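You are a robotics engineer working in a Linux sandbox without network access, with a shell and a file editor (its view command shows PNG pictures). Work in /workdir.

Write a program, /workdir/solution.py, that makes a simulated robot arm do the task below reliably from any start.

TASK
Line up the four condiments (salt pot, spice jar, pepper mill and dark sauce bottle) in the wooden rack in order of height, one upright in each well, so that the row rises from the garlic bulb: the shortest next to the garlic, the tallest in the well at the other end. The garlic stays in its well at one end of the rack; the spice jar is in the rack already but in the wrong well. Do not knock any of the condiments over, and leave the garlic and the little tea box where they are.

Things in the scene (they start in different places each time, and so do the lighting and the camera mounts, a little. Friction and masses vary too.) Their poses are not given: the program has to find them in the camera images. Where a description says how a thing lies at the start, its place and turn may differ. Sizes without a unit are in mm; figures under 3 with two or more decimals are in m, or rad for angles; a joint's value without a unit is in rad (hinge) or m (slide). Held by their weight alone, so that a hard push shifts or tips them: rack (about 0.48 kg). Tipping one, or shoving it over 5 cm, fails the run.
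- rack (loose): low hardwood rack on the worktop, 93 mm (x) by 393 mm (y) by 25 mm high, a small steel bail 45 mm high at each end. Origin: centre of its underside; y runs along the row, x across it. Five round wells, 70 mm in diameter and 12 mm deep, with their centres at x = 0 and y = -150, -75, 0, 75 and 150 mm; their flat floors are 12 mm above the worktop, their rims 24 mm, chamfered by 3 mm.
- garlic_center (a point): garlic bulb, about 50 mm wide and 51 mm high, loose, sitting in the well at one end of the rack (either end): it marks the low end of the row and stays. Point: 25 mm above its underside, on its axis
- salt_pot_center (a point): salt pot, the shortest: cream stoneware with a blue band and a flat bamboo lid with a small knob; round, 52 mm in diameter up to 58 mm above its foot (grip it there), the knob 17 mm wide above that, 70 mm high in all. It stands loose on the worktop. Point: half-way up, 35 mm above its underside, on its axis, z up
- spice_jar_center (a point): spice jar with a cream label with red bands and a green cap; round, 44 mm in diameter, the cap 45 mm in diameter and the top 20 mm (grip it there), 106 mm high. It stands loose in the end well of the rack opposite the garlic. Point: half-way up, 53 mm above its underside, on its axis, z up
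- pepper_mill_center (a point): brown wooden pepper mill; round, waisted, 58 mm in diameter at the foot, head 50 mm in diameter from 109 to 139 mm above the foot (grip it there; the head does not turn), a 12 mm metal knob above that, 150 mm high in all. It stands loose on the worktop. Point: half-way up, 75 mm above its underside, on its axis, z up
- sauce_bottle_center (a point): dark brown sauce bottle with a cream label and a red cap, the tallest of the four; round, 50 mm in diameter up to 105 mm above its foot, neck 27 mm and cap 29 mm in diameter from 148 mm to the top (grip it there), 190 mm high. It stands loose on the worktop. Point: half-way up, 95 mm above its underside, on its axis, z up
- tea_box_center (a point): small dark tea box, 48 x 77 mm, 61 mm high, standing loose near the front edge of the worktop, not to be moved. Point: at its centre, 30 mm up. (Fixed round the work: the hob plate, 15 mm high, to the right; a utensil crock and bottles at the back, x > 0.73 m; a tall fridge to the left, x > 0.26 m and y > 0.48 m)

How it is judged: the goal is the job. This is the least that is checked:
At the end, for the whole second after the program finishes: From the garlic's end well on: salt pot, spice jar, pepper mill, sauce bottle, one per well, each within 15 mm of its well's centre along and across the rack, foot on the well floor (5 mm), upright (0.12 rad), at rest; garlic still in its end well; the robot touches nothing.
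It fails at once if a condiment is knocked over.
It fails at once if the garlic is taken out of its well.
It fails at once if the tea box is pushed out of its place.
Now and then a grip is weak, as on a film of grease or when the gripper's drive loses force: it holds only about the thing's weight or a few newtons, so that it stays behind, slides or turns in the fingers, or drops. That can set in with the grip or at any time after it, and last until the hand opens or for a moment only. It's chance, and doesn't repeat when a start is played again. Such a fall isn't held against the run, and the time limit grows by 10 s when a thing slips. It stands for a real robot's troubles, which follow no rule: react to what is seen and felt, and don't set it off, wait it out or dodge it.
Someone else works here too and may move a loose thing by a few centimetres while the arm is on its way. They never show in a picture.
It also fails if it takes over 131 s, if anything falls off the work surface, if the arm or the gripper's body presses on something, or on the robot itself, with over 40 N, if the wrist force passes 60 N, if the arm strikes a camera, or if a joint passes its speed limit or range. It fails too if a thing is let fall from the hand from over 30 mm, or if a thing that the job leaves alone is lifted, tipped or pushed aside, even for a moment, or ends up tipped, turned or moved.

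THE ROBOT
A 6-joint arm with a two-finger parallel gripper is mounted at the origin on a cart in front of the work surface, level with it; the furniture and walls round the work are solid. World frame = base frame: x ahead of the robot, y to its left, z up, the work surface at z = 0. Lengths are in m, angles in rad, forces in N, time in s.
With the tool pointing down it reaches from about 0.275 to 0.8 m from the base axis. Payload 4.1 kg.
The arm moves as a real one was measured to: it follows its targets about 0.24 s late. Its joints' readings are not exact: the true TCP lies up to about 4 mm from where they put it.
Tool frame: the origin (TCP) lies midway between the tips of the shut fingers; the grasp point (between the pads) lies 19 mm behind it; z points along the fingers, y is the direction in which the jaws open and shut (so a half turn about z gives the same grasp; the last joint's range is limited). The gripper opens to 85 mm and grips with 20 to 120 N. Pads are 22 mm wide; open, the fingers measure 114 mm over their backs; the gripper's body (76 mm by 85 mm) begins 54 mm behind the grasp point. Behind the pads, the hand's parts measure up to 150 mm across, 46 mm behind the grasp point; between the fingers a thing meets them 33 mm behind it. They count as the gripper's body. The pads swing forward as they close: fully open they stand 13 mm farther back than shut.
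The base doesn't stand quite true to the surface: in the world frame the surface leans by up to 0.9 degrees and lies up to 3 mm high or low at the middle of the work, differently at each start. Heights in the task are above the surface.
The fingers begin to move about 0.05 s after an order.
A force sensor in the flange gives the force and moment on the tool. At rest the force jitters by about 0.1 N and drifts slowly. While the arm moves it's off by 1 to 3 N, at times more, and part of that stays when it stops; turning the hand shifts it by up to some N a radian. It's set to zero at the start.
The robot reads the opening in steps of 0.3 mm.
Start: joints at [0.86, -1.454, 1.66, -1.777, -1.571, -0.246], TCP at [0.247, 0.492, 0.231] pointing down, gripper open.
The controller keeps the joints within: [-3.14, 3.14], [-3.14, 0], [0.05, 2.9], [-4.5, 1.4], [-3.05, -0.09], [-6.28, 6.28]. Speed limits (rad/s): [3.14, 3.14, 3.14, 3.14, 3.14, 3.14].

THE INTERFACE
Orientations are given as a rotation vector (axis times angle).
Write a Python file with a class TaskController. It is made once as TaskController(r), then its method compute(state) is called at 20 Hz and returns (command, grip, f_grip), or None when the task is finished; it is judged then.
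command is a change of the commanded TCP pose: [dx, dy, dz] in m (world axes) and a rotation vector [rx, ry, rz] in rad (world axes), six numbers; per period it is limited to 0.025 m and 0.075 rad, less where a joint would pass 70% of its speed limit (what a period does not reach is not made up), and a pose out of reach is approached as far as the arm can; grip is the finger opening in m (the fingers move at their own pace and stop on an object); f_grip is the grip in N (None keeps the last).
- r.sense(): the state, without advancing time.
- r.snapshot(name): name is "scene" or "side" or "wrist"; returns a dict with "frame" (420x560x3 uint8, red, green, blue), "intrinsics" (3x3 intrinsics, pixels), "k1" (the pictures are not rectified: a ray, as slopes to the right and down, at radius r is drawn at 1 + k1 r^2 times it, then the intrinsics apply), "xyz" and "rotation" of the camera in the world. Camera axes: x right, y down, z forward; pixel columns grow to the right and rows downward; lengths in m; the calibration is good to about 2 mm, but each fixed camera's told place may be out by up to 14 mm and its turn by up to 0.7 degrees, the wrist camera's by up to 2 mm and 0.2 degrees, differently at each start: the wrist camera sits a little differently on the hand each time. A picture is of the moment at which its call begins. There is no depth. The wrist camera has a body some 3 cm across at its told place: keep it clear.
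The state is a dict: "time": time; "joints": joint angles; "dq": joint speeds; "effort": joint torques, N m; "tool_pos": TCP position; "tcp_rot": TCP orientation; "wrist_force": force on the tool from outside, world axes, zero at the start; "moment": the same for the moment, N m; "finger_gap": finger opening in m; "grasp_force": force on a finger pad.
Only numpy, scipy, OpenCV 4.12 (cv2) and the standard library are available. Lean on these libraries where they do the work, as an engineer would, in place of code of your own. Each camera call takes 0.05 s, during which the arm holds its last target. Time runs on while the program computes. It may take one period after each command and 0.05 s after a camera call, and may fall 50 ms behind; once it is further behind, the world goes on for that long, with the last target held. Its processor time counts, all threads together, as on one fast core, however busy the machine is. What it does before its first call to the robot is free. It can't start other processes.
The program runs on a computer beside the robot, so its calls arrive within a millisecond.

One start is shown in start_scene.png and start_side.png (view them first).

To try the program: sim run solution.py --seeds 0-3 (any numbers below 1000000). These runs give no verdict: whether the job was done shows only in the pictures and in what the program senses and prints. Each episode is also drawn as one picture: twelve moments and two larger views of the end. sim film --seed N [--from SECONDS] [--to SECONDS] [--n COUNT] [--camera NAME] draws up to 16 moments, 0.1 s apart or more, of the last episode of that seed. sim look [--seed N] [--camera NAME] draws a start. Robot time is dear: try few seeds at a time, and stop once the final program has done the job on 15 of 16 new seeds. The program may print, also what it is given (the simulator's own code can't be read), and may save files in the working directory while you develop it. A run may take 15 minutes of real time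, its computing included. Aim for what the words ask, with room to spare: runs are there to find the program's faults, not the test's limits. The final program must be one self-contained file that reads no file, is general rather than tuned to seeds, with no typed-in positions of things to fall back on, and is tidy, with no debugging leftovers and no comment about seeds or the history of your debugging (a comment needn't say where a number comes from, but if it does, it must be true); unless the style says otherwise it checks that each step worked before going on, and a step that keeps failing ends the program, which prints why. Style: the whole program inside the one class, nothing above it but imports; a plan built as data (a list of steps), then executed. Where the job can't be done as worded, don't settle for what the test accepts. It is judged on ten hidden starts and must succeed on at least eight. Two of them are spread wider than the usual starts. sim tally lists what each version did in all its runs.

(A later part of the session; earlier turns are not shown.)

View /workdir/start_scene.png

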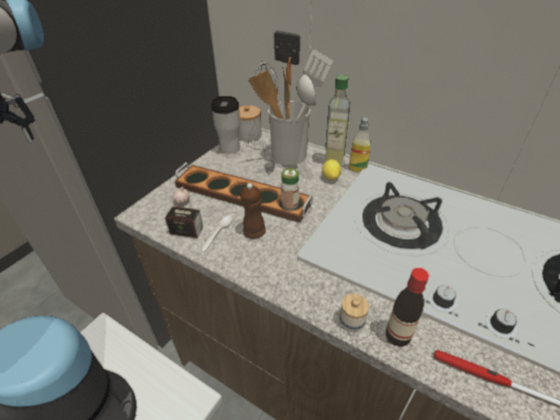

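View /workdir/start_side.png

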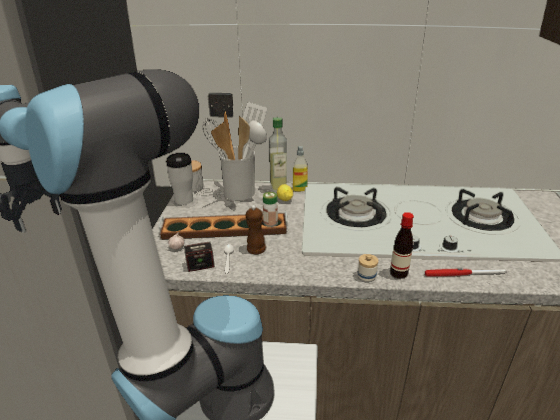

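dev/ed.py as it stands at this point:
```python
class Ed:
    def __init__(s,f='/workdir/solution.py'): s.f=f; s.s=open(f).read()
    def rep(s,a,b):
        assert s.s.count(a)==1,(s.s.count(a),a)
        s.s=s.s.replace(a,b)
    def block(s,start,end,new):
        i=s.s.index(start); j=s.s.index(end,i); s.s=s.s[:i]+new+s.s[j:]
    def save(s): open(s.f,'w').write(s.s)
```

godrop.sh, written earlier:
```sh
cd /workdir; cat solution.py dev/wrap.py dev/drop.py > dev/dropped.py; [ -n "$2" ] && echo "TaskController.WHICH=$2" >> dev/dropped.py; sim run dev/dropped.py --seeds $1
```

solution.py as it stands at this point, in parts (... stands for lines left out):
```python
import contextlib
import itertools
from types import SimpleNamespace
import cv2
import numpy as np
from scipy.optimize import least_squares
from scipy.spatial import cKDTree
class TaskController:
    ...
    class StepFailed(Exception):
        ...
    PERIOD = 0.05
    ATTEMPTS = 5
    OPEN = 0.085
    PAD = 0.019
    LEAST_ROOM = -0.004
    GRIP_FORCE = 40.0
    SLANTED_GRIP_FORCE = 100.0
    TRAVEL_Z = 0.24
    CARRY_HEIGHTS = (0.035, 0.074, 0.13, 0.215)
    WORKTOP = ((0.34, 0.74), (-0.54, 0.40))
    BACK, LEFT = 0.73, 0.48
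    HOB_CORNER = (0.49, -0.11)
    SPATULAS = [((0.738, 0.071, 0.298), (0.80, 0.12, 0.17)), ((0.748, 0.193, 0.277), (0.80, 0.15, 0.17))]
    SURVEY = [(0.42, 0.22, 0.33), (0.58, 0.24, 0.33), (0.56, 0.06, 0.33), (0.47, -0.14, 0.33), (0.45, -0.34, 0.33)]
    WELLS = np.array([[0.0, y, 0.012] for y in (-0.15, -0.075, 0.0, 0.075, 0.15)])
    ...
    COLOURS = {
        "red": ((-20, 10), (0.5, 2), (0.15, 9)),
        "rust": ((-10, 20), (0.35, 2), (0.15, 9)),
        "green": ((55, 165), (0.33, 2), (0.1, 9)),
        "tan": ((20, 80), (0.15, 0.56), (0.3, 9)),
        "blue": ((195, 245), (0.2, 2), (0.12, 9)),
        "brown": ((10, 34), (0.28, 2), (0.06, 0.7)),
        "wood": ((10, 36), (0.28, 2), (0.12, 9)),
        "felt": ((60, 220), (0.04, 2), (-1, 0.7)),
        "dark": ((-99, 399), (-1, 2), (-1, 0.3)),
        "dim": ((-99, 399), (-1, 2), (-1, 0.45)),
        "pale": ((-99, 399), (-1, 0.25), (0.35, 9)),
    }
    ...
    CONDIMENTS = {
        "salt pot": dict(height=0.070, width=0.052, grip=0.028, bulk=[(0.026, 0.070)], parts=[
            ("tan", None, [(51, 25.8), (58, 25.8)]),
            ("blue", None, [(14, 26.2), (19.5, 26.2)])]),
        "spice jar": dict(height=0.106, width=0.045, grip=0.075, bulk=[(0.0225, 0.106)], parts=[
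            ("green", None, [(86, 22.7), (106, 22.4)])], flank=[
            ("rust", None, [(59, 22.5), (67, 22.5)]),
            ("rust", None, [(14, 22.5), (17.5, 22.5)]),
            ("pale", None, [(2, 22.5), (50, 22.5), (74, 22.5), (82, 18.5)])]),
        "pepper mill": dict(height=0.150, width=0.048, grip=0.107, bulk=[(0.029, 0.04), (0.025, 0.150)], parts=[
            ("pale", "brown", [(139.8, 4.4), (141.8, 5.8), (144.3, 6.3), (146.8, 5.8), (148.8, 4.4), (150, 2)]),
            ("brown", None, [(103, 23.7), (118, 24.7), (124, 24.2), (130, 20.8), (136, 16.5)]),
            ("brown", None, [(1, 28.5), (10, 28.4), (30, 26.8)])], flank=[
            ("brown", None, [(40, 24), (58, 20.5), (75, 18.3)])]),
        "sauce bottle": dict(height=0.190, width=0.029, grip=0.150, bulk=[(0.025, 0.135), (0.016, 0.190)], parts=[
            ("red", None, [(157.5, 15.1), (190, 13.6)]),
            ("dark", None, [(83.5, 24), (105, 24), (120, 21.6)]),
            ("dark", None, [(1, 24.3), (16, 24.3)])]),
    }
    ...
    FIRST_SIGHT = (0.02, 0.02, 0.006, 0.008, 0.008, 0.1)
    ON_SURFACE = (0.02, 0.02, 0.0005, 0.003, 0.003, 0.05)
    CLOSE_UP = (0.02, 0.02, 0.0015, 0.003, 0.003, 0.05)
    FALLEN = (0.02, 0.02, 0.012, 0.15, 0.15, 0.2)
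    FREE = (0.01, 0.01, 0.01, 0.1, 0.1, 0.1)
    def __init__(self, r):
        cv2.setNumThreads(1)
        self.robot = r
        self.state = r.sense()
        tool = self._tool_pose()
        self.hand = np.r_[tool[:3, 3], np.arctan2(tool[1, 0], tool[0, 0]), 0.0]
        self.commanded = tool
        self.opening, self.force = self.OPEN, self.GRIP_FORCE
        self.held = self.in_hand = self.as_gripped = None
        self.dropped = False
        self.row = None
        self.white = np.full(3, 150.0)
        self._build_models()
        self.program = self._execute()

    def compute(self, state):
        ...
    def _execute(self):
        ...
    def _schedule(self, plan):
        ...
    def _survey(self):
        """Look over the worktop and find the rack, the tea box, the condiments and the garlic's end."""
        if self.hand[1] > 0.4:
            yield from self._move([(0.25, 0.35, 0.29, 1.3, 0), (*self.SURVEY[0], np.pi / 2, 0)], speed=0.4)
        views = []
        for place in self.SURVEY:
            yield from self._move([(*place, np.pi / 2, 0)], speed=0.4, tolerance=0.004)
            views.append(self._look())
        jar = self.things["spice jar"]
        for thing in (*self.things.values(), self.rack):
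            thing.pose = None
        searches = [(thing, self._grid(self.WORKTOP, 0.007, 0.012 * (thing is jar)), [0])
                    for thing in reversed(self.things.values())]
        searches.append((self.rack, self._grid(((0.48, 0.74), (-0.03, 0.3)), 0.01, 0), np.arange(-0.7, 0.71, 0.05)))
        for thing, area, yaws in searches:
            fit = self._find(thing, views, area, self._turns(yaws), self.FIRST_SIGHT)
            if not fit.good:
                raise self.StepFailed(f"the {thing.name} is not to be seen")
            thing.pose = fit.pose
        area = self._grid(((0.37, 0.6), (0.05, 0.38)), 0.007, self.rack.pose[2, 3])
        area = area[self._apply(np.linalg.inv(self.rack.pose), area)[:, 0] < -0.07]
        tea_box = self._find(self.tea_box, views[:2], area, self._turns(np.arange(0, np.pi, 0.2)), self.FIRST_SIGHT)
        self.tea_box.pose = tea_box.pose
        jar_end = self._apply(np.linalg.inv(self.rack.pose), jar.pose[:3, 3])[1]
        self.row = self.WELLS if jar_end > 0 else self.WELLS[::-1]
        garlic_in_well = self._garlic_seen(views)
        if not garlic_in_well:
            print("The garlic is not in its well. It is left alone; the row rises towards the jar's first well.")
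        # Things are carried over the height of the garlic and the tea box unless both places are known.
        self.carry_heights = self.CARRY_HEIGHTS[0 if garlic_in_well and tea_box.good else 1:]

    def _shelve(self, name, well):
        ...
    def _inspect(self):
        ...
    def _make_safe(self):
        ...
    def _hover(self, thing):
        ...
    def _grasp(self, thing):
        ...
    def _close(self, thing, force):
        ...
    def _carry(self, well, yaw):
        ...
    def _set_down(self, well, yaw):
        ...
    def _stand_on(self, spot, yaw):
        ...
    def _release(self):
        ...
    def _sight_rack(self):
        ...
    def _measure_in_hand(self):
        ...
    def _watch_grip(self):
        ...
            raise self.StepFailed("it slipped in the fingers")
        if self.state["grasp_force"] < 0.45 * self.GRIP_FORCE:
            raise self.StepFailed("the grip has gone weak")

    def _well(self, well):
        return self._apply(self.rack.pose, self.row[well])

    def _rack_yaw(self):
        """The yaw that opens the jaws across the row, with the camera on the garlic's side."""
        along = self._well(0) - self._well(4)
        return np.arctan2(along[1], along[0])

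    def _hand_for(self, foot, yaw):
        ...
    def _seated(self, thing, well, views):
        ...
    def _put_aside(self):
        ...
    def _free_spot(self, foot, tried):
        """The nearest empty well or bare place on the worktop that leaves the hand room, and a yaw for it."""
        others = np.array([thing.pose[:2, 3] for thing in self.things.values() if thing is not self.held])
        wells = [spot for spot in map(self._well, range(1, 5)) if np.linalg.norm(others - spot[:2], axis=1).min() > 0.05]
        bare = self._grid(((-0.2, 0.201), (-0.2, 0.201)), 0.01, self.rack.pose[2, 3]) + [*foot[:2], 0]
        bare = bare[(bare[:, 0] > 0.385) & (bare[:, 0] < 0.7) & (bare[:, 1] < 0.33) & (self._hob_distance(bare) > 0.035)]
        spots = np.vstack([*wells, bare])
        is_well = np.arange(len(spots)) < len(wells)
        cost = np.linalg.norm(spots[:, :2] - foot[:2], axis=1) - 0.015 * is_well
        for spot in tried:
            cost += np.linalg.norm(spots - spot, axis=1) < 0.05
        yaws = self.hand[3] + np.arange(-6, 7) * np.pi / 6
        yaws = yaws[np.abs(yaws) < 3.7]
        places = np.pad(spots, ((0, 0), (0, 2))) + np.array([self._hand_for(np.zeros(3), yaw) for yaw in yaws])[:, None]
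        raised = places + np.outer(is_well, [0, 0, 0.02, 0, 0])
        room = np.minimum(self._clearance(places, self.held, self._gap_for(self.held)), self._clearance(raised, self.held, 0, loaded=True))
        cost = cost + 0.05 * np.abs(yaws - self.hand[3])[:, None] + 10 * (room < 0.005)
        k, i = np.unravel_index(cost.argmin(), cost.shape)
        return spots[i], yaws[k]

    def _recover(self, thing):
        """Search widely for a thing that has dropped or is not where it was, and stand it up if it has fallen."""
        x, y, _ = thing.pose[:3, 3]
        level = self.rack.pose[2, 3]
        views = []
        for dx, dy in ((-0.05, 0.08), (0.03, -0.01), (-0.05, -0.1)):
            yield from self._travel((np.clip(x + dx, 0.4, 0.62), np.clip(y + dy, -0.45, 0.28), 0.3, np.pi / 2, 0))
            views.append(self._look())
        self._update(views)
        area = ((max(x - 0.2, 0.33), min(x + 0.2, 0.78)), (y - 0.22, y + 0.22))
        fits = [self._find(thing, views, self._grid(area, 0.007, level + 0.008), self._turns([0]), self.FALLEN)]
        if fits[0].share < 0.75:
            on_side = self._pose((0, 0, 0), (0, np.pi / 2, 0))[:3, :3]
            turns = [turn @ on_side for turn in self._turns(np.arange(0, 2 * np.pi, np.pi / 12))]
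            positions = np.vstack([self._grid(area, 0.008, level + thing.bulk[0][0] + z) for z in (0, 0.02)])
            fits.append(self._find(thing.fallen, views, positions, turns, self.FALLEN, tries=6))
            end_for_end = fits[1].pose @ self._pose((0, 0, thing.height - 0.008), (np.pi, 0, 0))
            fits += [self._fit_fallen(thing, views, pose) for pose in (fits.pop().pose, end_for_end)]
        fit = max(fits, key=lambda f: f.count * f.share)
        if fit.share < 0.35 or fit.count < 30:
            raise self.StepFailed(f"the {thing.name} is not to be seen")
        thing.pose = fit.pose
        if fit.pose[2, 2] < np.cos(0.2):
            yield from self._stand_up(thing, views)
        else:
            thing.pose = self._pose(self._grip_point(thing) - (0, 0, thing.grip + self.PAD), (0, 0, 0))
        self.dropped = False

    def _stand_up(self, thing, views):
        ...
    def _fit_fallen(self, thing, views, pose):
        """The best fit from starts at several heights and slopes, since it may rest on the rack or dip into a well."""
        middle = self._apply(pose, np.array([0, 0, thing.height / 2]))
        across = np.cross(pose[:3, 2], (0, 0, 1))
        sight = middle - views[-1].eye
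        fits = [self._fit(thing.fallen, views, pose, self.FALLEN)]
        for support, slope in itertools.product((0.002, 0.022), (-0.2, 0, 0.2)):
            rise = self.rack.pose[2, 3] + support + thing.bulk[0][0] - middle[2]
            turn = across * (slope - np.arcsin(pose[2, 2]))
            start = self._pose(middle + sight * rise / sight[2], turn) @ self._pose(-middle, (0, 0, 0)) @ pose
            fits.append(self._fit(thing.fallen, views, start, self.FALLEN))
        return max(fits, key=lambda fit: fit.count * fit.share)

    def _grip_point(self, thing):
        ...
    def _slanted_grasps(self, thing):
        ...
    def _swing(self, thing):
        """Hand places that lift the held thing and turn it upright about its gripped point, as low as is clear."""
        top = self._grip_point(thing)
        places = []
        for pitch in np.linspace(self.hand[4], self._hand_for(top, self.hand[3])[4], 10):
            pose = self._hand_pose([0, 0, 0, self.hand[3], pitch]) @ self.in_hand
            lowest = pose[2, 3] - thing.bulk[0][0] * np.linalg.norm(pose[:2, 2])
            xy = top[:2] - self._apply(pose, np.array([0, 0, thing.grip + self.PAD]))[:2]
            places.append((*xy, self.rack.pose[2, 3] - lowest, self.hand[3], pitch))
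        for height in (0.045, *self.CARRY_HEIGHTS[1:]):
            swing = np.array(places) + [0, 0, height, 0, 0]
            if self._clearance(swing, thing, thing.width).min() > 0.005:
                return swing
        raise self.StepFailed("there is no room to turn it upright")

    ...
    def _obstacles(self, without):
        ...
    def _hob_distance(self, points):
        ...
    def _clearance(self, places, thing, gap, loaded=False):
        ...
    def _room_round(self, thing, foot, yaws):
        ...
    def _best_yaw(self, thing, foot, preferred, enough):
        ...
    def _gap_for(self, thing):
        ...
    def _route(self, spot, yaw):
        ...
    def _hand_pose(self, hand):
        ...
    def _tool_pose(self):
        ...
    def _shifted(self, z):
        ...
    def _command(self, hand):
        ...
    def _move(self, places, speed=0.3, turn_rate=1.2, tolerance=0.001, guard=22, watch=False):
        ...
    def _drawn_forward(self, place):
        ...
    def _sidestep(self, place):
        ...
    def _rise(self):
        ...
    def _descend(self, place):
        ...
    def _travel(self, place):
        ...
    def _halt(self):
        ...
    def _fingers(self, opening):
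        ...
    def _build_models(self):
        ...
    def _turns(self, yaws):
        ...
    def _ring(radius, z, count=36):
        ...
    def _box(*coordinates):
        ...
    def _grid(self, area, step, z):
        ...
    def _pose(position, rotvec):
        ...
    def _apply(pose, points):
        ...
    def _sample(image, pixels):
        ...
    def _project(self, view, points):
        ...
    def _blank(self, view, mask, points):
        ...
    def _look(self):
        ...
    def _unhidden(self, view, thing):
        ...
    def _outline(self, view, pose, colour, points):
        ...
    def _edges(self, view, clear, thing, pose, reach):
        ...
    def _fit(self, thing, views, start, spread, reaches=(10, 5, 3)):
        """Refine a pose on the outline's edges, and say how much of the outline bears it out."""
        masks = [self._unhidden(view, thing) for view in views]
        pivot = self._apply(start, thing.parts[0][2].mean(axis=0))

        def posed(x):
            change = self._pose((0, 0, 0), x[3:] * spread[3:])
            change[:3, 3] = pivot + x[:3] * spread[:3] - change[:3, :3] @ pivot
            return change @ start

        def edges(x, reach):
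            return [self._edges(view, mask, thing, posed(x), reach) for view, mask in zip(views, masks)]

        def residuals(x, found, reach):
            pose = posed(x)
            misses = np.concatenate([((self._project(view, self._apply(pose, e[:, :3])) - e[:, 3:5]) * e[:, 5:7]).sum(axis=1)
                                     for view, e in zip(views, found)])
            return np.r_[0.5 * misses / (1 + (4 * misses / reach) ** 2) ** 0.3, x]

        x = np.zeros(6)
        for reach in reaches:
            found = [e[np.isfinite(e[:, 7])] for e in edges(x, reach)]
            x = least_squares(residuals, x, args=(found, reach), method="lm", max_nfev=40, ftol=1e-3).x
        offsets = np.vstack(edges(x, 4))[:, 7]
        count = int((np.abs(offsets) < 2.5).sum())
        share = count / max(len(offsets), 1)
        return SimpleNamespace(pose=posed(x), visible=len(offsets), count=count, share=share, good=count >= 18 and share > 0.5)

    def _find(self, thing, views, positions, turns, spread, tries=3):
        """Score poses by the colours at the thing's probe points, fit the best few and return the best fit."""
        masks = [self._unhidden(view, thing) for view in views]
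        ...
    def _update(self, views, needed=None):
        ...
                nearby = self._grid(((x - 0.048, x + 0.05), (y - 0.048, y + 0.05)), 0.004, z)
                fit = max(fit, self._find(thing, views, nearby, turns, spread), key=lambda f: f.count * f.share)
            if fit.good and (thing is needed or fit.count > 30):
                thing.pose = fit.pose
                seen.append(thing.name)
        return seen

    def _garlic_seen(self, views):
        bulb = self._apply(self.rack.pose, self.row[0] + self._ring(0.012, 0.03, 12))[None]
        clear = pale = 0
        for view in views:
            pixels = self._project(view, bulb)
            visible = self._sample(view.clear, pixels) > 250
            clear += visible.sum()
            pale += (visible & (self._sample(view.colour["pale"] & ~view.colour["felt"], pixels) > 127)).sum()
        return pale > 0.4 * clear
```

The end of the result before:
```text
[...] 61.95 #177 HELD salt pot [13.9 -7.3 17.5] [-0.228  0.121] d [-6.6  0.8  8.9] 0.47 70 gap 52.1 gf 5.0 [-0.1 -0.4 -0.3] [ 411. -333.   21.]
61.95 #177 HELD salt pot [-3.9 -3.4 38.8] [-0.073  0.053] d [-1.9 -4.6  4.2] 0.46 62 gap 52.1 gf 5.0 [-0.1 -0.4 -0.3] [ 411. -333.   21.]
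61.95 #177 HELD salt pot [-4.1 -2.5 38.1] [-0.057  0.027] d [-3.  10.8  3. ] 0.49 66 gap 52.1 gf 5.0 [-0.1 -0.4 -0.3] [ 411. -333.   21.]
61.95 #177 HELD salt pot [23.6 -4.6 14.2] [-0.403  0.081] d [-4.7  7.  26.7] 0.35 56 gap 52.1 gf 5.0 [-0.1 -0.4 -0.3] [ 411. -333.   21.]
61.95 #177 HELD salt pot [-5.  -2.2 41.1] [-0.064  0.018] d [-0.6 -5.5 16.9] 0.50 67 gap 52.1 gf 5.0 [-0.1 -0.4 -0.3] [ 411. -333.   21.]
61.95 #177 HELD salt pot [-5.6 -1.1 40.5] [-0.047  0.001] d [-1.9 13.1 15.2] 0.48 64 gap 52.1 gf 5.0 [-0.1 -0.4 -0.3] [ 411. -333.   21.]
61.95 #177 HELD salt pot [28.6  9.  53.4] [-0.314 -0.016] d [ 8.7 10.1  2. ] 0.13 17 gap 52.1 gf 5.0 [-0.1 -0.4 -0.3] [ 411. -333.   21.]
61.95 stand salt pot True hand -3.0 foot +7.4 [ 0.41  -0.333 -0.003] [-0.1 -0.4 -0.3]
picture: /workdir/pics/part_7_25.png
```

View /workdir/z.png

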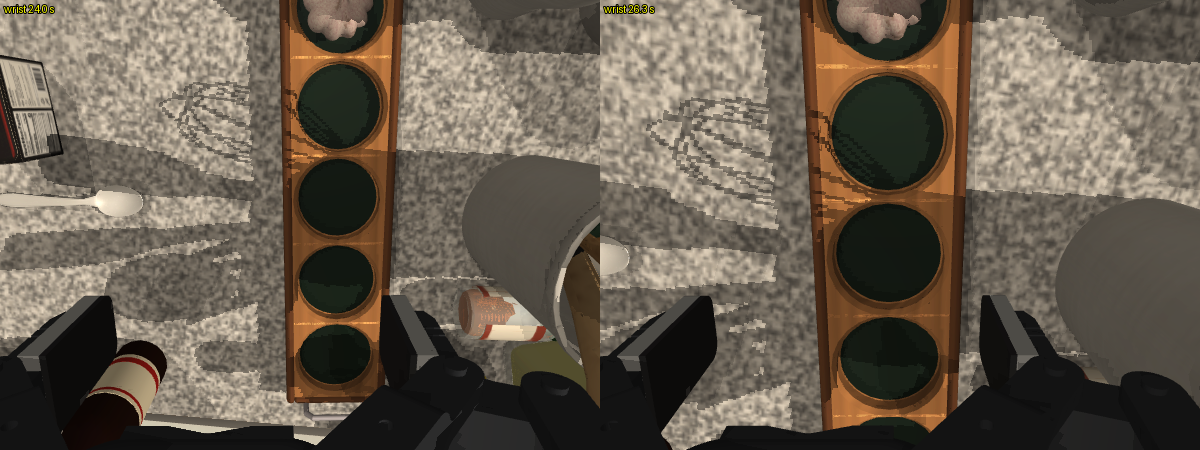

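```bash
cd /workdir; python3 - <<'E'
import sys;sys.path.insert(0,'dev')
from ed import Ed
e=Ed();rep=e.rep;block=e.block
rep('''        share = count / max(len(offsets), 1)
''','''        share = count / max(len(offsets), 1)
        if thing is self.things["spice jar"]:
            # A green well floor can pass for the cap's outline, but it has no pale logo.
            logo = np.vstack([self._ring(radius, thing.height, 12) for radius in (0.005, 0.009, 0.013)])
            share *= 1 if self._shows(views, self._apply(posed(x), logo), "pale", 0.12) else 0.4
''')
i=e.s.index("    def _garlic_seen")
e.s=e.s[:i]+'''    def _shows(self, views, points, colour, least):
        """Whether at least a given share of those world points that are in view have a colour."""
        in_view = hits = 0
        for view in views:
            pixels = self._project(view, points[None])
            clear = self._sample(view.framed if self.held else view.clear, pixels) > 250
            in_view += clear.sum()
            hits += (clear & (self._sample(view.colour[colour], pixels) > 127)).sum()
        return hits >= least * in_view
'''
rep("garlic_in_well = self._garlic_seen(views)",'garlic_in_well = self._shows(views, self._well(0) + self._ring(0.012, 0.03, 12), "pale", 0.4) and not self._shows(\n            views, self._well(0) + self._ring(0.012, 0, 12), "felt", 0.6)')
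rep('''        jar_end =''','''        feet = np.array([thing.pose[:3, 3] for thing in (*self.things.values(), self.rack) if thing is not jar])
        # The worktop as a plane z = (x, y, 1) . slope; two extra rows keep its lean small where the feet do not fix it.
        rows = np.vstack([np.c_[feet[:, :2], np.ones(len(feet))], 0.2 * np.eye(3)[:2]])
        self.slope = np.linalg.lstsq(rows, np.r_[feet[:, 2], 0, 0], rcond=None)[0]
        jar_end =''')
rep('''0.01, self.rack.pose[2, 3]) + [*foot[:2], 0]
''','''0.01, 0) + [*foot[:2], 0]
        bare[:, 2] = self._level(bare)
''')
rep("        level = self.rack.pose[2, 3]\n","        level = self._level(thing.pose[:3, 3])\n")
rep("rise = self.rack.pose[2, 3] + support","rise = self._level(middle) + support")
rep("places.append((*xy, self.rack.pose[2, 3] - lowest,","places.append((*xy, self._level(top) - lowest,")
rep('''    def _rack_yaw(self):''','''    def _level(self, points):
        """The worktop's height under some points."""
        return points[..., :2] @ self.slope[:2] + self.slope[2]

    def _rack_yaw(self):''')
block("        for height in (0.045, *self","        raise self.StepFailed(\"there is no room to turn",'''        for forward, height in itertools.product((0, 0.07, 0.14), (0.045, *self.CARRY_HEIGHTS[1:])):
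            lifted = np.array(places) + [0, 0, height, 0, 0]
            swing = np.vstack([np.linspace(lifted[0], lifted[0] - [forward, 0, 0, 0, 0], 6), lifted - [forward, 0, 0, 0, 0]])
            if min(self._clearance(swing, thing, thing.width, loaded).min() for loaded in (False, True)) > 0.003:
                return swing
''')
rep("        self.row = None\n","        self.row = self.slope = self.carry_heights = None\n")
e.save()
E
cat solution.py; bash dev/godrop.sh 24,26 "['spice jar','pepper mill']"
```

```text
import contextlib
import itertools
from types import SimpleNamespace

import cv2
import numpy as np
from scipy.optimize import least_squares
from scipy.spatial import cKDTree


class TaskController:
    """Lines up four condiments in a rack by height, working from the wrist camera.

    Things are found by fitting their known shapes to colour edges. A hand place is
    (x, y, z, yaw, pitch), with the tool pointing down at pitch 0. The motions are
    generators that yield one command per control period.
    """

    class StepFailed(Exception):
        """A step's check did not pass; the message says why."""

    PERIOD = 0.05
    ATTEMPTS = 5
    OPEN = 0.085
    PAD = 0.019
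    LEAST_ROOM = -0.004
    GRIP_FORCE = 40.0
    SLANTED_GRIP_FORCE = 100.0
    TRAVEL_Z = 0.24
    CARRY_HEIGHTS = (0.035, 0.074, 0.13, 0.215)
    WORKTOP = ((0.34, 0.74), (-0.54, 0.40))
    BACK, LEFT = 0.73, 0.48
    HOB_CORNER = (0.49, -0.11)
    SPATULAS = [((0.738, 0.071, 0.298), (0.80, 0.12, 0.17)), ((0.748, 0.193, 0.277), (0.80, 0.15, 0.17))]
    SURVEY = [(0.42, 0.22, 0.33), (0.58, 0.24, 0.33), (0.56, 0.06, 0.33), (0.47, -0.14, 0.33), (0.45, -0.34, 0.33)]
    WELLS = np.array([[0.0, y, 0.012] for y in (-0.15, -0.075, 0.0, 0.075, 0.15)])

    # Colour classes: spans of hue (degrees), saturation, and brightness relative to the worktop.
    COLOURS = {
        "red": ((-20, 10), (0.5, 2), (0.15, 9)),
        "rust": ((-10, 20), (0.35, 2), (0.15, 9)),
        "green": ((55, 165), (0.33, 2), (0.1, 9)),
        "tan": ((20, 80), (0.15, 0.56), (0.3, 9)),
        "blue": ((195, 245), (0.2, 2), (0.12, 9)),
        "brown": ((10, 34), (0.28, 2), (0.06, 0.7)),
        "wood": ((10, 36), (0.28, 2), (0.12, 9)),
        "felt": ((60, 220), (0.04, 2), (-1, 0.7)),
        "dark": ((-99, 399), (-1, 2), (-1, 0.3)),
        "dim": ((-99, 399), (-1, 2), (-1, 0.45)),
        "pale": ((-99, 399), (-1, 0.25), (0.35, 9)),
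    }

    # Shortest first. grip: TCP height above the foot. bulk: (radius, top) of cylinders that enclose it.
    # parts, top down: (colour, colour around it if known, profile of (height, radius) in mm).
    # flank: further parts, which help only when the thing has fallen over.
    CONDIMENTS = {
        "salt pot": dict(height=0.070, width=0.052, grip=0.028, bulk=[(0.026, 0.070)], parts=[
            ("tan", None, [(51, 25.8), (58, 25.8)]),
            ("blue", None, [(14, 26.2), (19.5, 26.2)])]),
        "spice jar": dict(height=0.106, width=0.045, grip=0.075, bulk=[(0.0225, 0.106)], parts=[
            ("green", None, [(86, 22.7), (106, 22.4)])], flank=[
            ("rust", None, [(59, 22.5), (67, 22.5)]),
            ("rust", None, [(14, 22.5), (17.5, 22.5)]),
            ("pale", None, [(2, 22.5), (50, 22.5), (74, 22.5), (82, 18.5)])]),
        "pepper mill": dict(height=0.150, width=0.048, grip=0.107, bulk=[(0.029, 0.04), (0.025, 0.150)], parts=[
            ("pale", "brown", [(139.8, 4.4), (141.8, 5.8), (144.3, 6.3), (146.8, 5.8), (148.8, 4.4), (150, 2)]),
            ("brown", None, [(103, 23.7), (118, 24.7), (124, 24.2), (130, 20.8), (136, 16.5)]),
            ("brown", None, [(1, 28.5), (10, 28.4), (30, 26.8)])], flank=[
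            ("brown", None, [(40, 24), (58, 20.5), (75, 18.3)])]),
        "sauce bottle": dict(height=0.190, width=0.029, grip=0.150, bulk=[(0.025, 0.135), (0.016, 0.190)], parts=[
            ("red", None, [(157.5, 15.1), (190, 13.6)]),
            ("dark", None, [(83.5, 24), (105, 24), (120, 21.6)]),
            ("dark", None, [(1, 24.3), (16, 24.3)])]),
    }

    # How far a fit may stray from its starting pose: x, y, z in m and turns about them in rad.
    FIRST_SIGHT = (0.02, 0.02, 0.006, 0.008, 0.008, 0.1)
    ON_SURFACE = (0.02, 0.02, 0.0005, 0.003, 0.003, 0.05)
    CLOSE_UP = (0.02, 0.02, 0.0015, 0.003, 0.003, 0.05)
    FALLEN = (0.02, 0.02, 0.012, 0.15, 0.15, 0.2)
    FREE = (0.01, 0.01, 0.01, 0.1, 0.1, 0.1)

    def __init__(self, r):
        cv2.setNumThreads(1)
        self.robot = r
        self.state = r.sense()
        tool = self._tool_pose()
        self.hand = np.r_[tool[:3, 3], np.arctan2(tool[1, 0], tool[0, 0]), 0.0]
        self.commanded = tool
        self.opening, self.force = self.OPEN, self.GRIP_FORCE
        self.held = self.in_hand = self.as_gripped = None
        self.dropped = False
        self.row = self.slope = self.carry_heights = None
        self.white = np.full(3, 150.0)
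        self._build_models()
        self.program = self._execute()

    def compute(self, state):
        self.state = state
        return next(self.program, None)

    # ---- The plan ----

    def _execute(self):
        plan = [("survey",), ("schedule",)]
        actions = {"survey": self._survey, "schedule": lambda: self._schedule(plan),
                   "shelve": self._shelve, "inspect": self._inspect}
        for action, *arguments in plan:
            label = " ".join(map(str, [action, *arguments]))
            for attempt in range(1, self.ATTEMPTS + 1):
                try:
                    yield from actions[action](*arguments) or ()
                    break
                except self.StepFailed as failure:
                    print(f"{self.state['time']:.1f} s: {label}, attempt {attempt}: {failure}")
                    yield from self._make_safe()
            else:
                print(f"Stopped: '{label}' keeps failing.")
                return
        print("The condiments stand in the rack in order of height.")

    def _schedule(self, plan):
        """Append the moves: the jar first, to free its well, then the rest, nearest to the rack first."""
        names = list(self.CONDIMENTS)
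        order = sorted(names, key=lambda name: (name != "spice jar", -self.things[name].pose[1, 3]))
        plan += [("shelve", name, names.index(name) + 1) for name in order] + [("inspect",)]

    def _survey(self):
        """Look over the worktop and find the rack, the tea box, the condiments and the garlic's end."""
        if self.hand[1] > 0.4:
            yield from self._move([(0.25, 0.35, 0.29, 1.3, 0), (*self.SURVEY[0], np.pi / 2, 0)], speed=0.4)
        views = []
        for place in self.SURVEY:
            yield from self._move([(*place, np.pi / 2, 0)], speed=0.4, tolerance=0.004)
            views.append(self._look())
        jar = self.things["spice jar"]
        for thing in (*self.things.values(), self.rack):
            thing.pose = None
        searches = [(thing, self._grid(self.WORKTOP, 0.007, 0.012 * (thing is jar)), [0])
                    for thing in reversed(self.things.values())]
        searches.append((self.rack, self._grid(((0.48, 0.74), (-0.03, 0.3)), 0.01, 0), np.arange(-0.7, 0.71, 0.05)))
        for thing, area, yaws in searches:
            fit = self._find(thing, views, area, self._turns(yaws), self.FIRST_SIGHT)
            if not fit.good:
                raise self.StepFailed(f"the {thing.name} is not to be seen")
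            thing.pose = fit.pose
        area = self._grid(((0.37, 0.6), (0.05, 0.38)), 0.007, self.rack.pose[2, 3])
        area = area[self._apply(np.linalg.inv(self.rack.pose), area)[:, 0] < -0.07]
        tea_box = self._find(self.tea_box, views[:2], area, self._turns(np.arange(0, np.pi, 0.2)), self.FIRST_SIGHT)
        self.tea_box.pose = tea_box.pose
        feet = np.array([thing.pose[:3, 3] for thing in (*self.things.values(), self.rack) if thing is not jar])
        # The worktop as a plane z = (x, y, 1) . slope; two extra rows keep its lean small where the feet do not fix it.
        rows = np.vstack([np.c_[feet[:, :2], np.ones(len(feet))], 0.2 * np.eye(3)[:2]])
        self.slope = np.linalg.lstsq(rows, np.r_[feet[:, 2], 0, 0], rcond=None)[0]
        jar_end = self._apply(np.linalg.inv(self.rack.pose), jar.pose[:3, 3])[1]
        self.row = self.WELLS if jar_end > 0 else self.WELLS[::-1]
        garlic_in_well = self._shows(views, self._well(0) + self._ring(0.012, 0.03, 12), "pale", 0.4) and not self._shows(
            views, self._well(0) + self._ring(0.012, 0, 12), "felt", 0.6)
        if not garlic_in_well:
            print("The garlic is not in its well. It is left alone; the row rises towards the jar's first well.")
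        # Things are carried over the height of the garlic and the tea box unless both places are known.
        self.carry_heights = self.CARRY_HEIGHTS[0 if garlic_in_well and tea_box.good else 1:]

    def _shelve(self, name, well):
        thing = self.things[name]
        view = yield from self._hover(thing)
        if not self._seated(thing, well, [view]):
            yield from self._grasp(thing)
            yaw = self._best_yaw(thing, self._well(well), self._rack_yaw(), 0.008)
            yield from self._carry(well, yaw)
            yield from self._set_down(well, yaw)

    def _inspect(self):
        """Check the whole row from above."""
        views = []
        for well in (1.5, 4):
            spot = self._apply(self.rack.pose, self.row[0] + well * (self.row[1] - self.row[0]))
            yield from self._travel((spot[0] - 0.03, spot[1], 0.3, self._rack_yaw(), 0))
            views.append(self._look())
        self._update(views)
        for well, thing in enumerate(self.things.values(), start=1):
            if not self._seated(thing, well, views):
                yield from self._shelve(thing.name, well)

    def _make_safe(self):
        """After a failed step: stand down what is still held, then clear the worktop with an open hand."""
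        if self.held:
            yield from self._halt()
            try:
                yield from self._put_aside()
            except self.StepFailed as failure:
                print(f"{self.state['time']:.1f} s: while putting it aside: {failure}")
                self.dropped = True
        yield from self._release()
        yield from self._rise()

    # ---- Picking, carrying and setting down ----

    def _hover(self, thing):
        """Get above the standing thing, turned so that the hand will fit round it; returns the last view."""
        yaw = self._rack_yaw()
        for _ in range(5):
            if self.dropped:
                yield from self._recover(thing)
            yield from self._rise()
            self.opening = self.OPEN
            aim = thing.pose[:3, 3].copy()
            yaw = self._best_yaw(thing, aim, yaw, 0.018)
            yield from self._travel((*aim[:2], self.TRAVEL_Z, yaw, 0))
            view = self._look()
            self.dropped = thing.name not in self._update([view], thing)
            foot = thing.pose[:3, 3]
            if not self.dropped and np.linalg.norm(foot - aim) < 0.015 and self._best_yaw(thing, foot, yaw, 0.012) == yaw:
                return view
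        raise self.StepFailed("it does not stay put")

    def _grasp(self, thing):
        """Come down on the thing in stages, looking again at each, and grip it."""
        for height in (thing.height + 0.015, thing.grip):
            for _ in range(3):
                aim = thing.pose[:3, 3].copy()
                yield from self._descend(np.r_[aim[:2], aim[2] + height, self.hand[3:]])
                seen = thing.name in self._update([self._look()], thing)
                miss = np.linalg.norm(thing.pose[:2, 3] - aim[:2])
                cramped = self._room_round(thing, thing.pose[:3, 3], self.hand[3:4])[0] < self.LEAST_ROOM
                if not seen or cramped or (miss > 0.01 and height == thing.grip):
                    raise self.StepFailed("it is no longer clear under the hand")
                if miss < 0.003:
                    break
        yield from self._close(thing, self.GRIP_FORCE)

    def _close(self, thing, force):
        """Shut the fingers on the thing, and check by the gap and by sight that it is between them."""
        self.force = force
        for margin in (0.012, 0.012, 0.01, 0.008, 0.006, 0.004, 0.002, 0, -0.002, -0.004):
            self.opening = thing.width + margin
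            yield self._command(self.hand)
        yield from self._fingers(0.0)
        if abs(self.state["finger_gap"] - thing.width) > 0.006:
            self.dropped = True
            raise self.StepFailed(f"the fingers closed to {self.state['finger_gap'] * 1000:.0f} mm")
        self.held = thing
        self.in_hand = np.linalg.inv(self._tool_pose()) @ thing.pose
        self._measure_in_hand()
        self.as_gripped = self.in_hand

    def _carry(self, well, yaw):
        """Lift, and follow a clear route to above the well, looking at the rack again on the way."""
        for stop_short in (0.09, 0.0):
            route = self._route(self._well(well), yaw)
            remaining = np.linalg.norm(route[:, :2] - route[-1, :2], axis=1)
            if stop_short and remaining[0] < stop_short + 0.03:
                continue
            if abs(route[0, 2] - self.hand[2]) > 0.004:
                yield from self._move(route[:1], speed=0.08, tolerance=0.003, watch=True)
            yield from self._move(route[remaining >= stop_short], speed=0.15, guard=12, watch=True)
            self._sight_rack()

    def _set_down(self, well, yaw):
        """Lower the held thing into the well until it is felt to stand, let go and check it."""
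        thing = self.held
        goal = self._hand_for(self._well(well), yaw)
        if np.linalg.norm(goal[:2] - self.hand[:2]) > 0.002:
            yield from self._move([(*goal[:2], *self.hand[2:])], speed=0.1, guard=12, watch=True)
        yield from self._move([goal + [0, 0, 0.019, 0, 0]], speed=0.1, guard=12, watch=True)
        self._sight_rack()
        if not (yield from self._stand_on(self._well(well), yaw)):
            raise self.StepFailed("it met something above the well's floor")
        yield from self._release()
        yield from self._move([self._shifted(z=thing.height - thing.grip + 0.02)], speed=0.2, tolerance=0.004)
        if not self._seated(thing, well, [self._look()]):
            raise self.StepFailed("it is not seated in its well")

    def _stand_on(self, spot, yaw):
        """Lower the held thing's foot to a spot, creeping until it is felt; false if it stops high."""
        goal = self._hand_for(spot, yaw)
        start = np.r_[goal[:2], min(goal[2] + 0.011, max(goal[2], self.hand[2])), goal[3:]]
        unloaded = self.state["wrist_force"][2]
        with contextlib.suppress(self.StepFailed):
            yield from self._move([start], speed=0.06, guard=8)
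            while self.hand[2] > goal[2] - 0.006 and self.state["wrist_force"][2] - unloaded < 5:
                yield self._command(self._shifted(z=-0.014 * self.PERIOD))
            yield from self._halt()
        self._measure_in_hand()
        return self.held.pose[2, 3] < spot[2] + 0.009

    def _release(self):
        opening = self.opening or self.OPEN
        if self.held:
            self.held.pose = self._pose(self.held.pose[:3, 3], (0, 0, 0))
            opening = self._gap_for(self.held)
        self.held = None
        yield from self._fingers(opening)

    def _sight_rack(self):
        if self.rack.name not in self._update([self._look()], self.rack):
< truncated lines 297-747 >
...   def _sample(image, pixels):
        return cv2.remap(image, pixels.astype(np.float32), None, cv2.INTER_LINEAR)

    def _project(self, view, points):
        local = self._apply(view.to_camera, points)
        slope = local[..., :2] / np.maximum(local[..., 2:], 0.01)
        radius2 = np.minimum(slope[..., :1] ** 2 + slope[..., 1:] ** 2, 2.0)
        return slope * (1 + view.k1 * radius2) * np.diag(view.intrinsics)[:2] + view.intrinsics[:2, 2]

    def _blank(self, view, mask, points):
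        """Mark what the convex hull of some world points covers as hidden."""
        hull = cv2.convexHull(self._project(view, points).astype(np.int32))
        cv2.fillConvexPoly(mask, hull, 0)
        cv2.polylines(mask, [hull], True, 0, 3)

    def _look(self):
        """Take a wrist picture, balance it on the speckled grey worktop, class its colours and mask the hand."""
        self.state = self.robot.sense()
        shot = self.robot.snapshot("wrist")
        rgb = cv2.GaussianBlur(shot["frame"].astype(np.float32), (0, 0), 0.8)
        black = 0.8 * float(np.percentile(rgb[::4, ::4], 1))
        patches = cv2.resize(rgb, None, fx=0.1, fy=0.1, interpolation=cv2.INTER_AREA)
        speckle = cv2.resize(cv2.absdiff(rgb[..., 1], cv2.blur(rgb[..., 1], (9, 9))), None, fx=0.1, fy=0.1, interpolation=cv2.INTER_AREA)
        level = patches.mean(axis=2)
        worktop = patches[(cv2.erode(speckle, np.ones((3, 3))) > 0.012 * level) & (np.ptp(patches, axis=2) < 0.35 * level) & (level > 50)]
        if len(worktop) > 100:
            self.white = np.percentile(worktop, 75, axis=0)
        rgb = cv2.transform(np.maximum(rgb - black, 0), np.diag(1 / (self.white - black)))
        hsv = cv2.cvtColor(rgb, cv2.COLOR_RGB2HSV)
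        hsv[..., 0] -= 360 * (hsv[..., 0] > 320)
        view = SimpleNamespace(
            rgb=rgb, intrinsics=shot["intrinsics"], k1=shot["k1"], eye=np.array(shot["xyz"]), tool=self._tool_pose(),
            to_camera=np.linalg.inv(self._pose(shot["xyz"], shot["rotation"])), clear=np.full(rgb.shape[:2], 255, np.uint8),
            colour={name: cv2.inRange(hsv, *zip(*spans)) for name, spans in self.COLOURS.items()})
        view.colour["felt"] |= view.colour["dark"]
        view.clear[-18:] = 0
        view.framed = view.clear.copy()
        half = self.state["finger_gap"] / 2
        tip = -0.013 * (half / 0.0425) ** 2
        for side in (-1, 1):
            pad = self._box((-0.011, 0.011), (side * (half - 0.002), side * (half + 0.011)), (tip - 0.04, tip))
            links = np.vstack([self._box((-0.017, 0.017), (side * half, side * (half + 0.026)), (tip - 0.04,)),
                               self._box((-0.017, 0.017), (side * 0.016, side * 0.07), (-0.078,))])
            for points in (pad, links):
                self._blank(view, view.clear, self._apply(view.tool, points))
        return view

    def _unhidden(self, view, thing):
        """The view's clear area, less the condiments that stand in front of the thing."""
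        if self.held and thing.name == self.held.name:
            return view.framed
        clear = view.clear.copy()
        for other in self.things.values():
            pose = view.tool @ self.in_hand if other is self.held else other.pose
            if other.name == thing.name or pose is None:
                continue
            if thing.name in self.things and thing.pose is not None and other is not self.held:
                if np.linalg.norm(pose[:2, 3] - view.eye[:2]) > np.linalg.norm(thing.pose[:2, 3] - view.eye[:2]):
                    continue
            for radius, top in other.bulk:
                self._blank(view, clear, self._apply(pose, np.vstack([self._ring(radius, z, 12) for z in (0, top)])))
        return clear

    def _outline(self, view, pose, colour, points):
        """Points along a convex part's outline in the picture, with their pixels and outward normals."""
        if colour == "felt":
            # The near side of a well's floor is hidden, so there the outline is the rim's.
            outward = (points - points.mean(axis=0)) @ pose[:3, :3].T
            near = ((view.eye - self._apply(pose, points)) * outward).sum(axis=1) > 0
            points = points + np.outer(near, [0, 0, 0.009])
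        pixels = self._project(view, self._apply(pose, points))
        hull = cv2.convexHull(pixels.astype(np.float32), returnPoints=False).ravel()
        hull = np.append(hull, hull[0])
        arc = np.r_[0, np.cumsum(np.linalg.norm(np.diff(pixels[hull], axis=0), axis=1))]
        at = np.linspace(0, arc[-1], int(np.clip(arc[-1] / 5, 16, 120)), endpoint=False)
        points = np.column_stack([np.interp(at, arc, column) for column in points[hull].T])
        pixels = self._project(view, self._apply(pose, points))
        tangents = np.roll(pixels, -1, axis=0) - np.roll(pixels, 1, axis=0)
        return points, pixels, tangents[:, ::-1] * [1, -1] / (np.linalg.norm(tangents, axis=1, keepdims=True) + 1e-9)

    def _edges(self, view, clear, thing, pose, reach):
        """Match the visible outline to colour edges: rows of (point, pixel found, normal, offset or NaN)."""
        clear = clear.copy()
        steps = np.arange(-reach - 3, reach + 4)
        rows = [np.empty((0, 8))]
        for colour, around, shape in thing.parts:
            points, pixels, normals = self._outline(view, pose, colour, shape)
            lines = pixels[:, None] + normals[:, None] * steps[:, None]
            visible = self._sample(clear, lines) > 250
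            seen = visible[:, reach:reach + 7].all(axis=1)
            if thing is not self.rack and around is None:
                self._blank(view, clear, self._apply(pose, shape))
            if not seen.any():
                continue
            points, pixels, normals, lines, visible = (a[seen] for a in (points, pixels, normals, lines, visible))
            inside = self._sample(view.colour[colour], lines) / 255
            outside = visible * (self._sample(view.colour[around], lines) / 255 if around else 1 - inside)
            inside, outside = (inside[:, :-6] + inside[:, 1:-5]) / 2, (outside[:, 5:-1] + outside[:, 6:]) / 2
            rgb = np.sqrt(self._sample(view.rgb, lines))
            if thing is not self.rack and around is None:
                # Against a background of the same class, a plain step in colour counts for a little less.
                stepped = np.linalg.norm(rgb[:, 5:-1] - rgb[:, 1:-5], axis=2) > 0.15
                outside = np.maximum(outside, 0.6 * stepped * visible[:, 6:])
            match = inside * outside
            slope = np.linalg.norm(rgb[:, 2:] - rgb[:, :-2], axis=2)
            best = np.argmax(match * slope[:, 2:-2] * (1 - 0.4 * np.abs(steps[3:-3]) / reach), axis=1)
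            index = np.arange(len(best))
            before, peak, after = (slope[index, best + k] for k in (1, 2, 3))
            offset = best - reach + np.clip((after - before) / np.maximum(4 * peak - 2 * before - 2 * after, 1e-6), -1, 1)
            offset[match[index, best] < 0.4] = np.nan
            rows.append(np.column_stack([points, pixels + normals * offset[:, None], normals, offset]))
        return np.vstack(rows)

    def _fit(self, thing, views, start, spread, reaches=(10, 5, 3)):
        """Refine a pose on the outline's edges, and say how much of the outline bears it out."""
        masks = [self._unhidden(view, thing) for view in views]
        pivot = self._apply(start, thing.parts[0][2].mean(axis=0))

        def posed(x):
            change = self._pose((0, 0, 0), x[3:] * spread[3:])
            change[:3, 3] = pivot + x[:3] * spread[:3] - change[:3, :3] @ pivot
            return change @ start

        def edges(x, reach):
            return [self._edges(view, mask, thing, posed(x), reach) for view, mask in zip(views, masks)]

        def residuals(x, found, reach):
            pose = posed(x)
            misses = np.concatenate([((self._project(view, self._apply(pose, e[:, :3])) - e[:, 3:5]) * e[:, 5:7]).sum(axis=1)
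                                     for view, e in zip(views, found)])
            return np.r_[0.5 * misses / (1 + (4 * misses / reach) ** 2) ** 0.3, x]

        x = np.zeros(6)
        for reach in reaches:
            found = [e[np.isfinite(e[:, 7])] for e in edges(x, reach)]
            x = least_squares(residuals, x, args=(found, reach), method="lm", max_nfev=40, ftol=1e-3).x
        offsets = np.vstack(edges(x, 4))[:, 7]
        count = int((np.abs(offsets) < 2.5).sum())
        share = count / max(len(offsets), 1)
        if thing is self.things["spice jar"]:
            # A green well floor can pass for the cap's outline, but it has no pale logo.
            logo = np.vstack([self._ring(radius, thing.height, 12) for radius in (0.005, 0.009, 0.013)])
            share *= 1 if self._shows(views, self._apply(posed(x), logo), "pale", 0.12) else 0.4
        return SimpleNamespace(pose=posed(x), visible=len(offsets), count=count, share=share, good=count >= 18 and share > 0.5)

    def _find(self, thing, views, positions, turns, spread, tries=3):
        """Score poses by the colours at the thing's probe points, fit the best few and return the best fit."""
        masks = [self._unhidden(view, thing) for view in views]
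        scores = np.zeros((len(turns), len(positions)))
        for k, turn in enumerate(turns):
            for colour, weight, points in thing.probes:
                hits = seen = 0
                for view, mask in zip(views, masks):
                    pixels = self._project(view, positions[:, None] + points @ turn.T)
                    clear = self._sample(mask, pixels) / 255
                    hits += (clear * self._sample(view.colour[colour], pixels)).sum(axis=1) / 255
                    seen += clear.sum(axis=1)
                scores[k] += weight * hits / (seen + 0.3 * len(points))
        fits = []
        for _ in range(tries):
            k, i = np.unravel_index(scores.argmax(), scores.shape)
            pose = np.eye(4)
            pose[:3, :3], pose[:3, 3] = turns[k], positions[i]
            fits.append(self._fit(thing, views, pose, spread))
            scores[:, np.linalg.norm(positions - positions[i], axis=1) < 0.03] = -np.inf
        return max(fits, key=lambda fit: fit.count * fit.share)

    def _update(self, views, needed=None):
        """Refit whatever is in view, searching nearby for what has moved; returns the names of those seen."""
        seen = []
        for thing in (*self.things.values(), self.rack):
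            if thing is self.held:
                continue
            spread = self.CLOSE_UP if thing is needed and thing is not self.rack else self.ON_SURFACE
            fit = self._fit(thing, views, thing.pose, spread)
            if fit.share < 0.7 and (fit.visible > 40 or thing is needed):
                x, y, z = thing.pose[:3, 3]
                yaws = [0] if thing.name in self.things else np.arange(-0.2, 0.21, 0.05)
                turns = [turn @ thing.pose[:3, :3] for turn in self._turns(yaws)]
                nearby = self._grid(((x - 0.048, x + 0.05), (y - 0.048, y + 0.05)), 0.004, z)
                fit = max(fit, self._find(thing, views, nearby, turns, spread), key=lambda f: f.count * f.share)
            if fit.good and (thing is needed or fit.count > 30):
                thing.pose = fit.pose
                seen.append(thing.name)
        return seen

    def _shows(self, views, points, colour, least):
        """Whether at least a given share of those world points that are in view have a colour."""
        in_view = hits = 0
        for view in views:
            pixels = self._project(view, points[None])
            clear = self._sample(view.framed if self.held else view.clear, pixels) > 250
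            in_view += clear.sum()
            hits += (clear & (self._sample(view.colour[colour], pixels) > 127)).sum()
        return hits >= least * in_view
seed 24: ran (115.76 s, 5.46 s of it while the program computed)
  peaks (forces smoothed over 0.04 s; joint_speed as a share of its limit): {'wrist_N': 51.51, 'joint_speed': 0.42}; upsets: ['salt_pot was moved 35 mm at 71.2 s']
  printed:
    log 1776d2
      15.1 DROP spice jar [0.654 0.062 0.112]
    15.3 s: shelve spice jar 2, attempt 1: it slipped in the fingers
    15.6 s: while putting it aside: it is out of the fingers
      37.8 stand spice jar False hand +24.1 foot +23.8
      42.7 stand spice jar True hand -1.6 foot -1.3
      56.1 stand spice jar True hand +0.4 foot +0.7
      57.3 seated spice jar True [-2.   3.3  1.1] [-0.01  0.  ] 0.99 72
      67.6 stand sauce bottle True hand +1.3 foot +1.4
      68.9 seated sauce bottle True [-0.4  0.2  1.4] [-0.01 -0.01] 0.91 93
      84.5 stand salt pot True hand +1.5 foot +1.7
      85.7 seated salt pot True [0.1 0.3 2. ] [-0.01 -0.01] 0.84 83
      94.5 DROP pepper mill [ 0.442 -0.185  0.146]
    94.7 s: shelve pepper mill 3, attempt 1: it slipped in the fingers
    95.0 s: while putting it aside: it is out of the fingers
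      110.1 stand pepper mill True hand +3.6 foot +3.3
      111.4 seated pepper mill True [ 0.1 -0.1  4.2] [-0.   -0.03] 0.90 104
      114.2 seated salt pot True [-1.   0.2  1.6] [ 0. -0.] 1.00 38
      114.2 seated spice jar True [-3.6  3.4  0.3] [-0. -0.] 0.98 44
      114.2 seated pepper mill True [-1.1 -0.1  4.6] [ 0.01 -0.03] 0.90 111
      114.2 seated sauce bottle True [ 0.9 -0.7  0.7] [-0.01 -0.01] 0.91 69
    The condiments stand in the rack in order of height.
seed 26: ran (113.92 s, 4.52 s of it while the program computed)
  peaks (forces smoothed over 0.04 s; joint_speed as a share of its limit): {'wrist_N': 18.75, 'joint_speed': 0.53}
  printed:
    log dc6377
      16.1 DROP spice jar [0.62  0.219 0.105]
    16.3 s: shelve spice jar 2, attempt 1: it slipped in the fingers
    16.6 s: while putting it aside: it is out of the fingers
      33.3 stand spice jar True hand +1.4 foot +1.5
      34.5 seated spice jar True [-0.4  1.   1.7] [ 0.02 -0.  ] 1.00 72
      46.3 stand sauce bottle True hand +3.9 foot +4.0
      47.6 seated sauce bottle True [0.2 0.7 4.1] [-0.   -0.01] 0.89 91
      59.6 stand salt pot True hand +2.3 foot +2.4
      60.8 seated salt pot True [ 0.5 -0.1  3.2] [0. 0.] 0.81 80
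      71.7 DROP pepper mill [0.529 0.095 0.139]
    71.9 s: shelve pepper mill 3, attempt 1: the grip has gone weak
    72.2 s: while putting it aside: it is out of the fingers
      96.6 stand pepper mill True hand +1.7 foot +1.5
      108.2 stand pepper mill True hand +4.2 foot +3.9
      109.5 seated pepper mill True [0.1 0.2 4.7] [ 0.01 -0.  ] 0.83 95
      112.4 seated salt pot True [ 0.1 -1.1  1.9] [0. 0.] 0.87 33
      112.4 seated spice jar True [2.4 0.4 1.2] [0.   0.01] 0.95 35
      112.4 seated pepper mill True [0.1 0.1 3.7] [ 0.02 -0.  ] 0.84 128
      112.4 seated sauce bottle True [2.1 3.  1.2] [-0.01 -0.01] 0.74 70
    The condiments stand in the rack in order of height.
seed 24 drawn, picture: /workdir/pics/film_45_24.png
seed 26 drawn, picture: /workdir/pics/film_45_26.png
2 run
```

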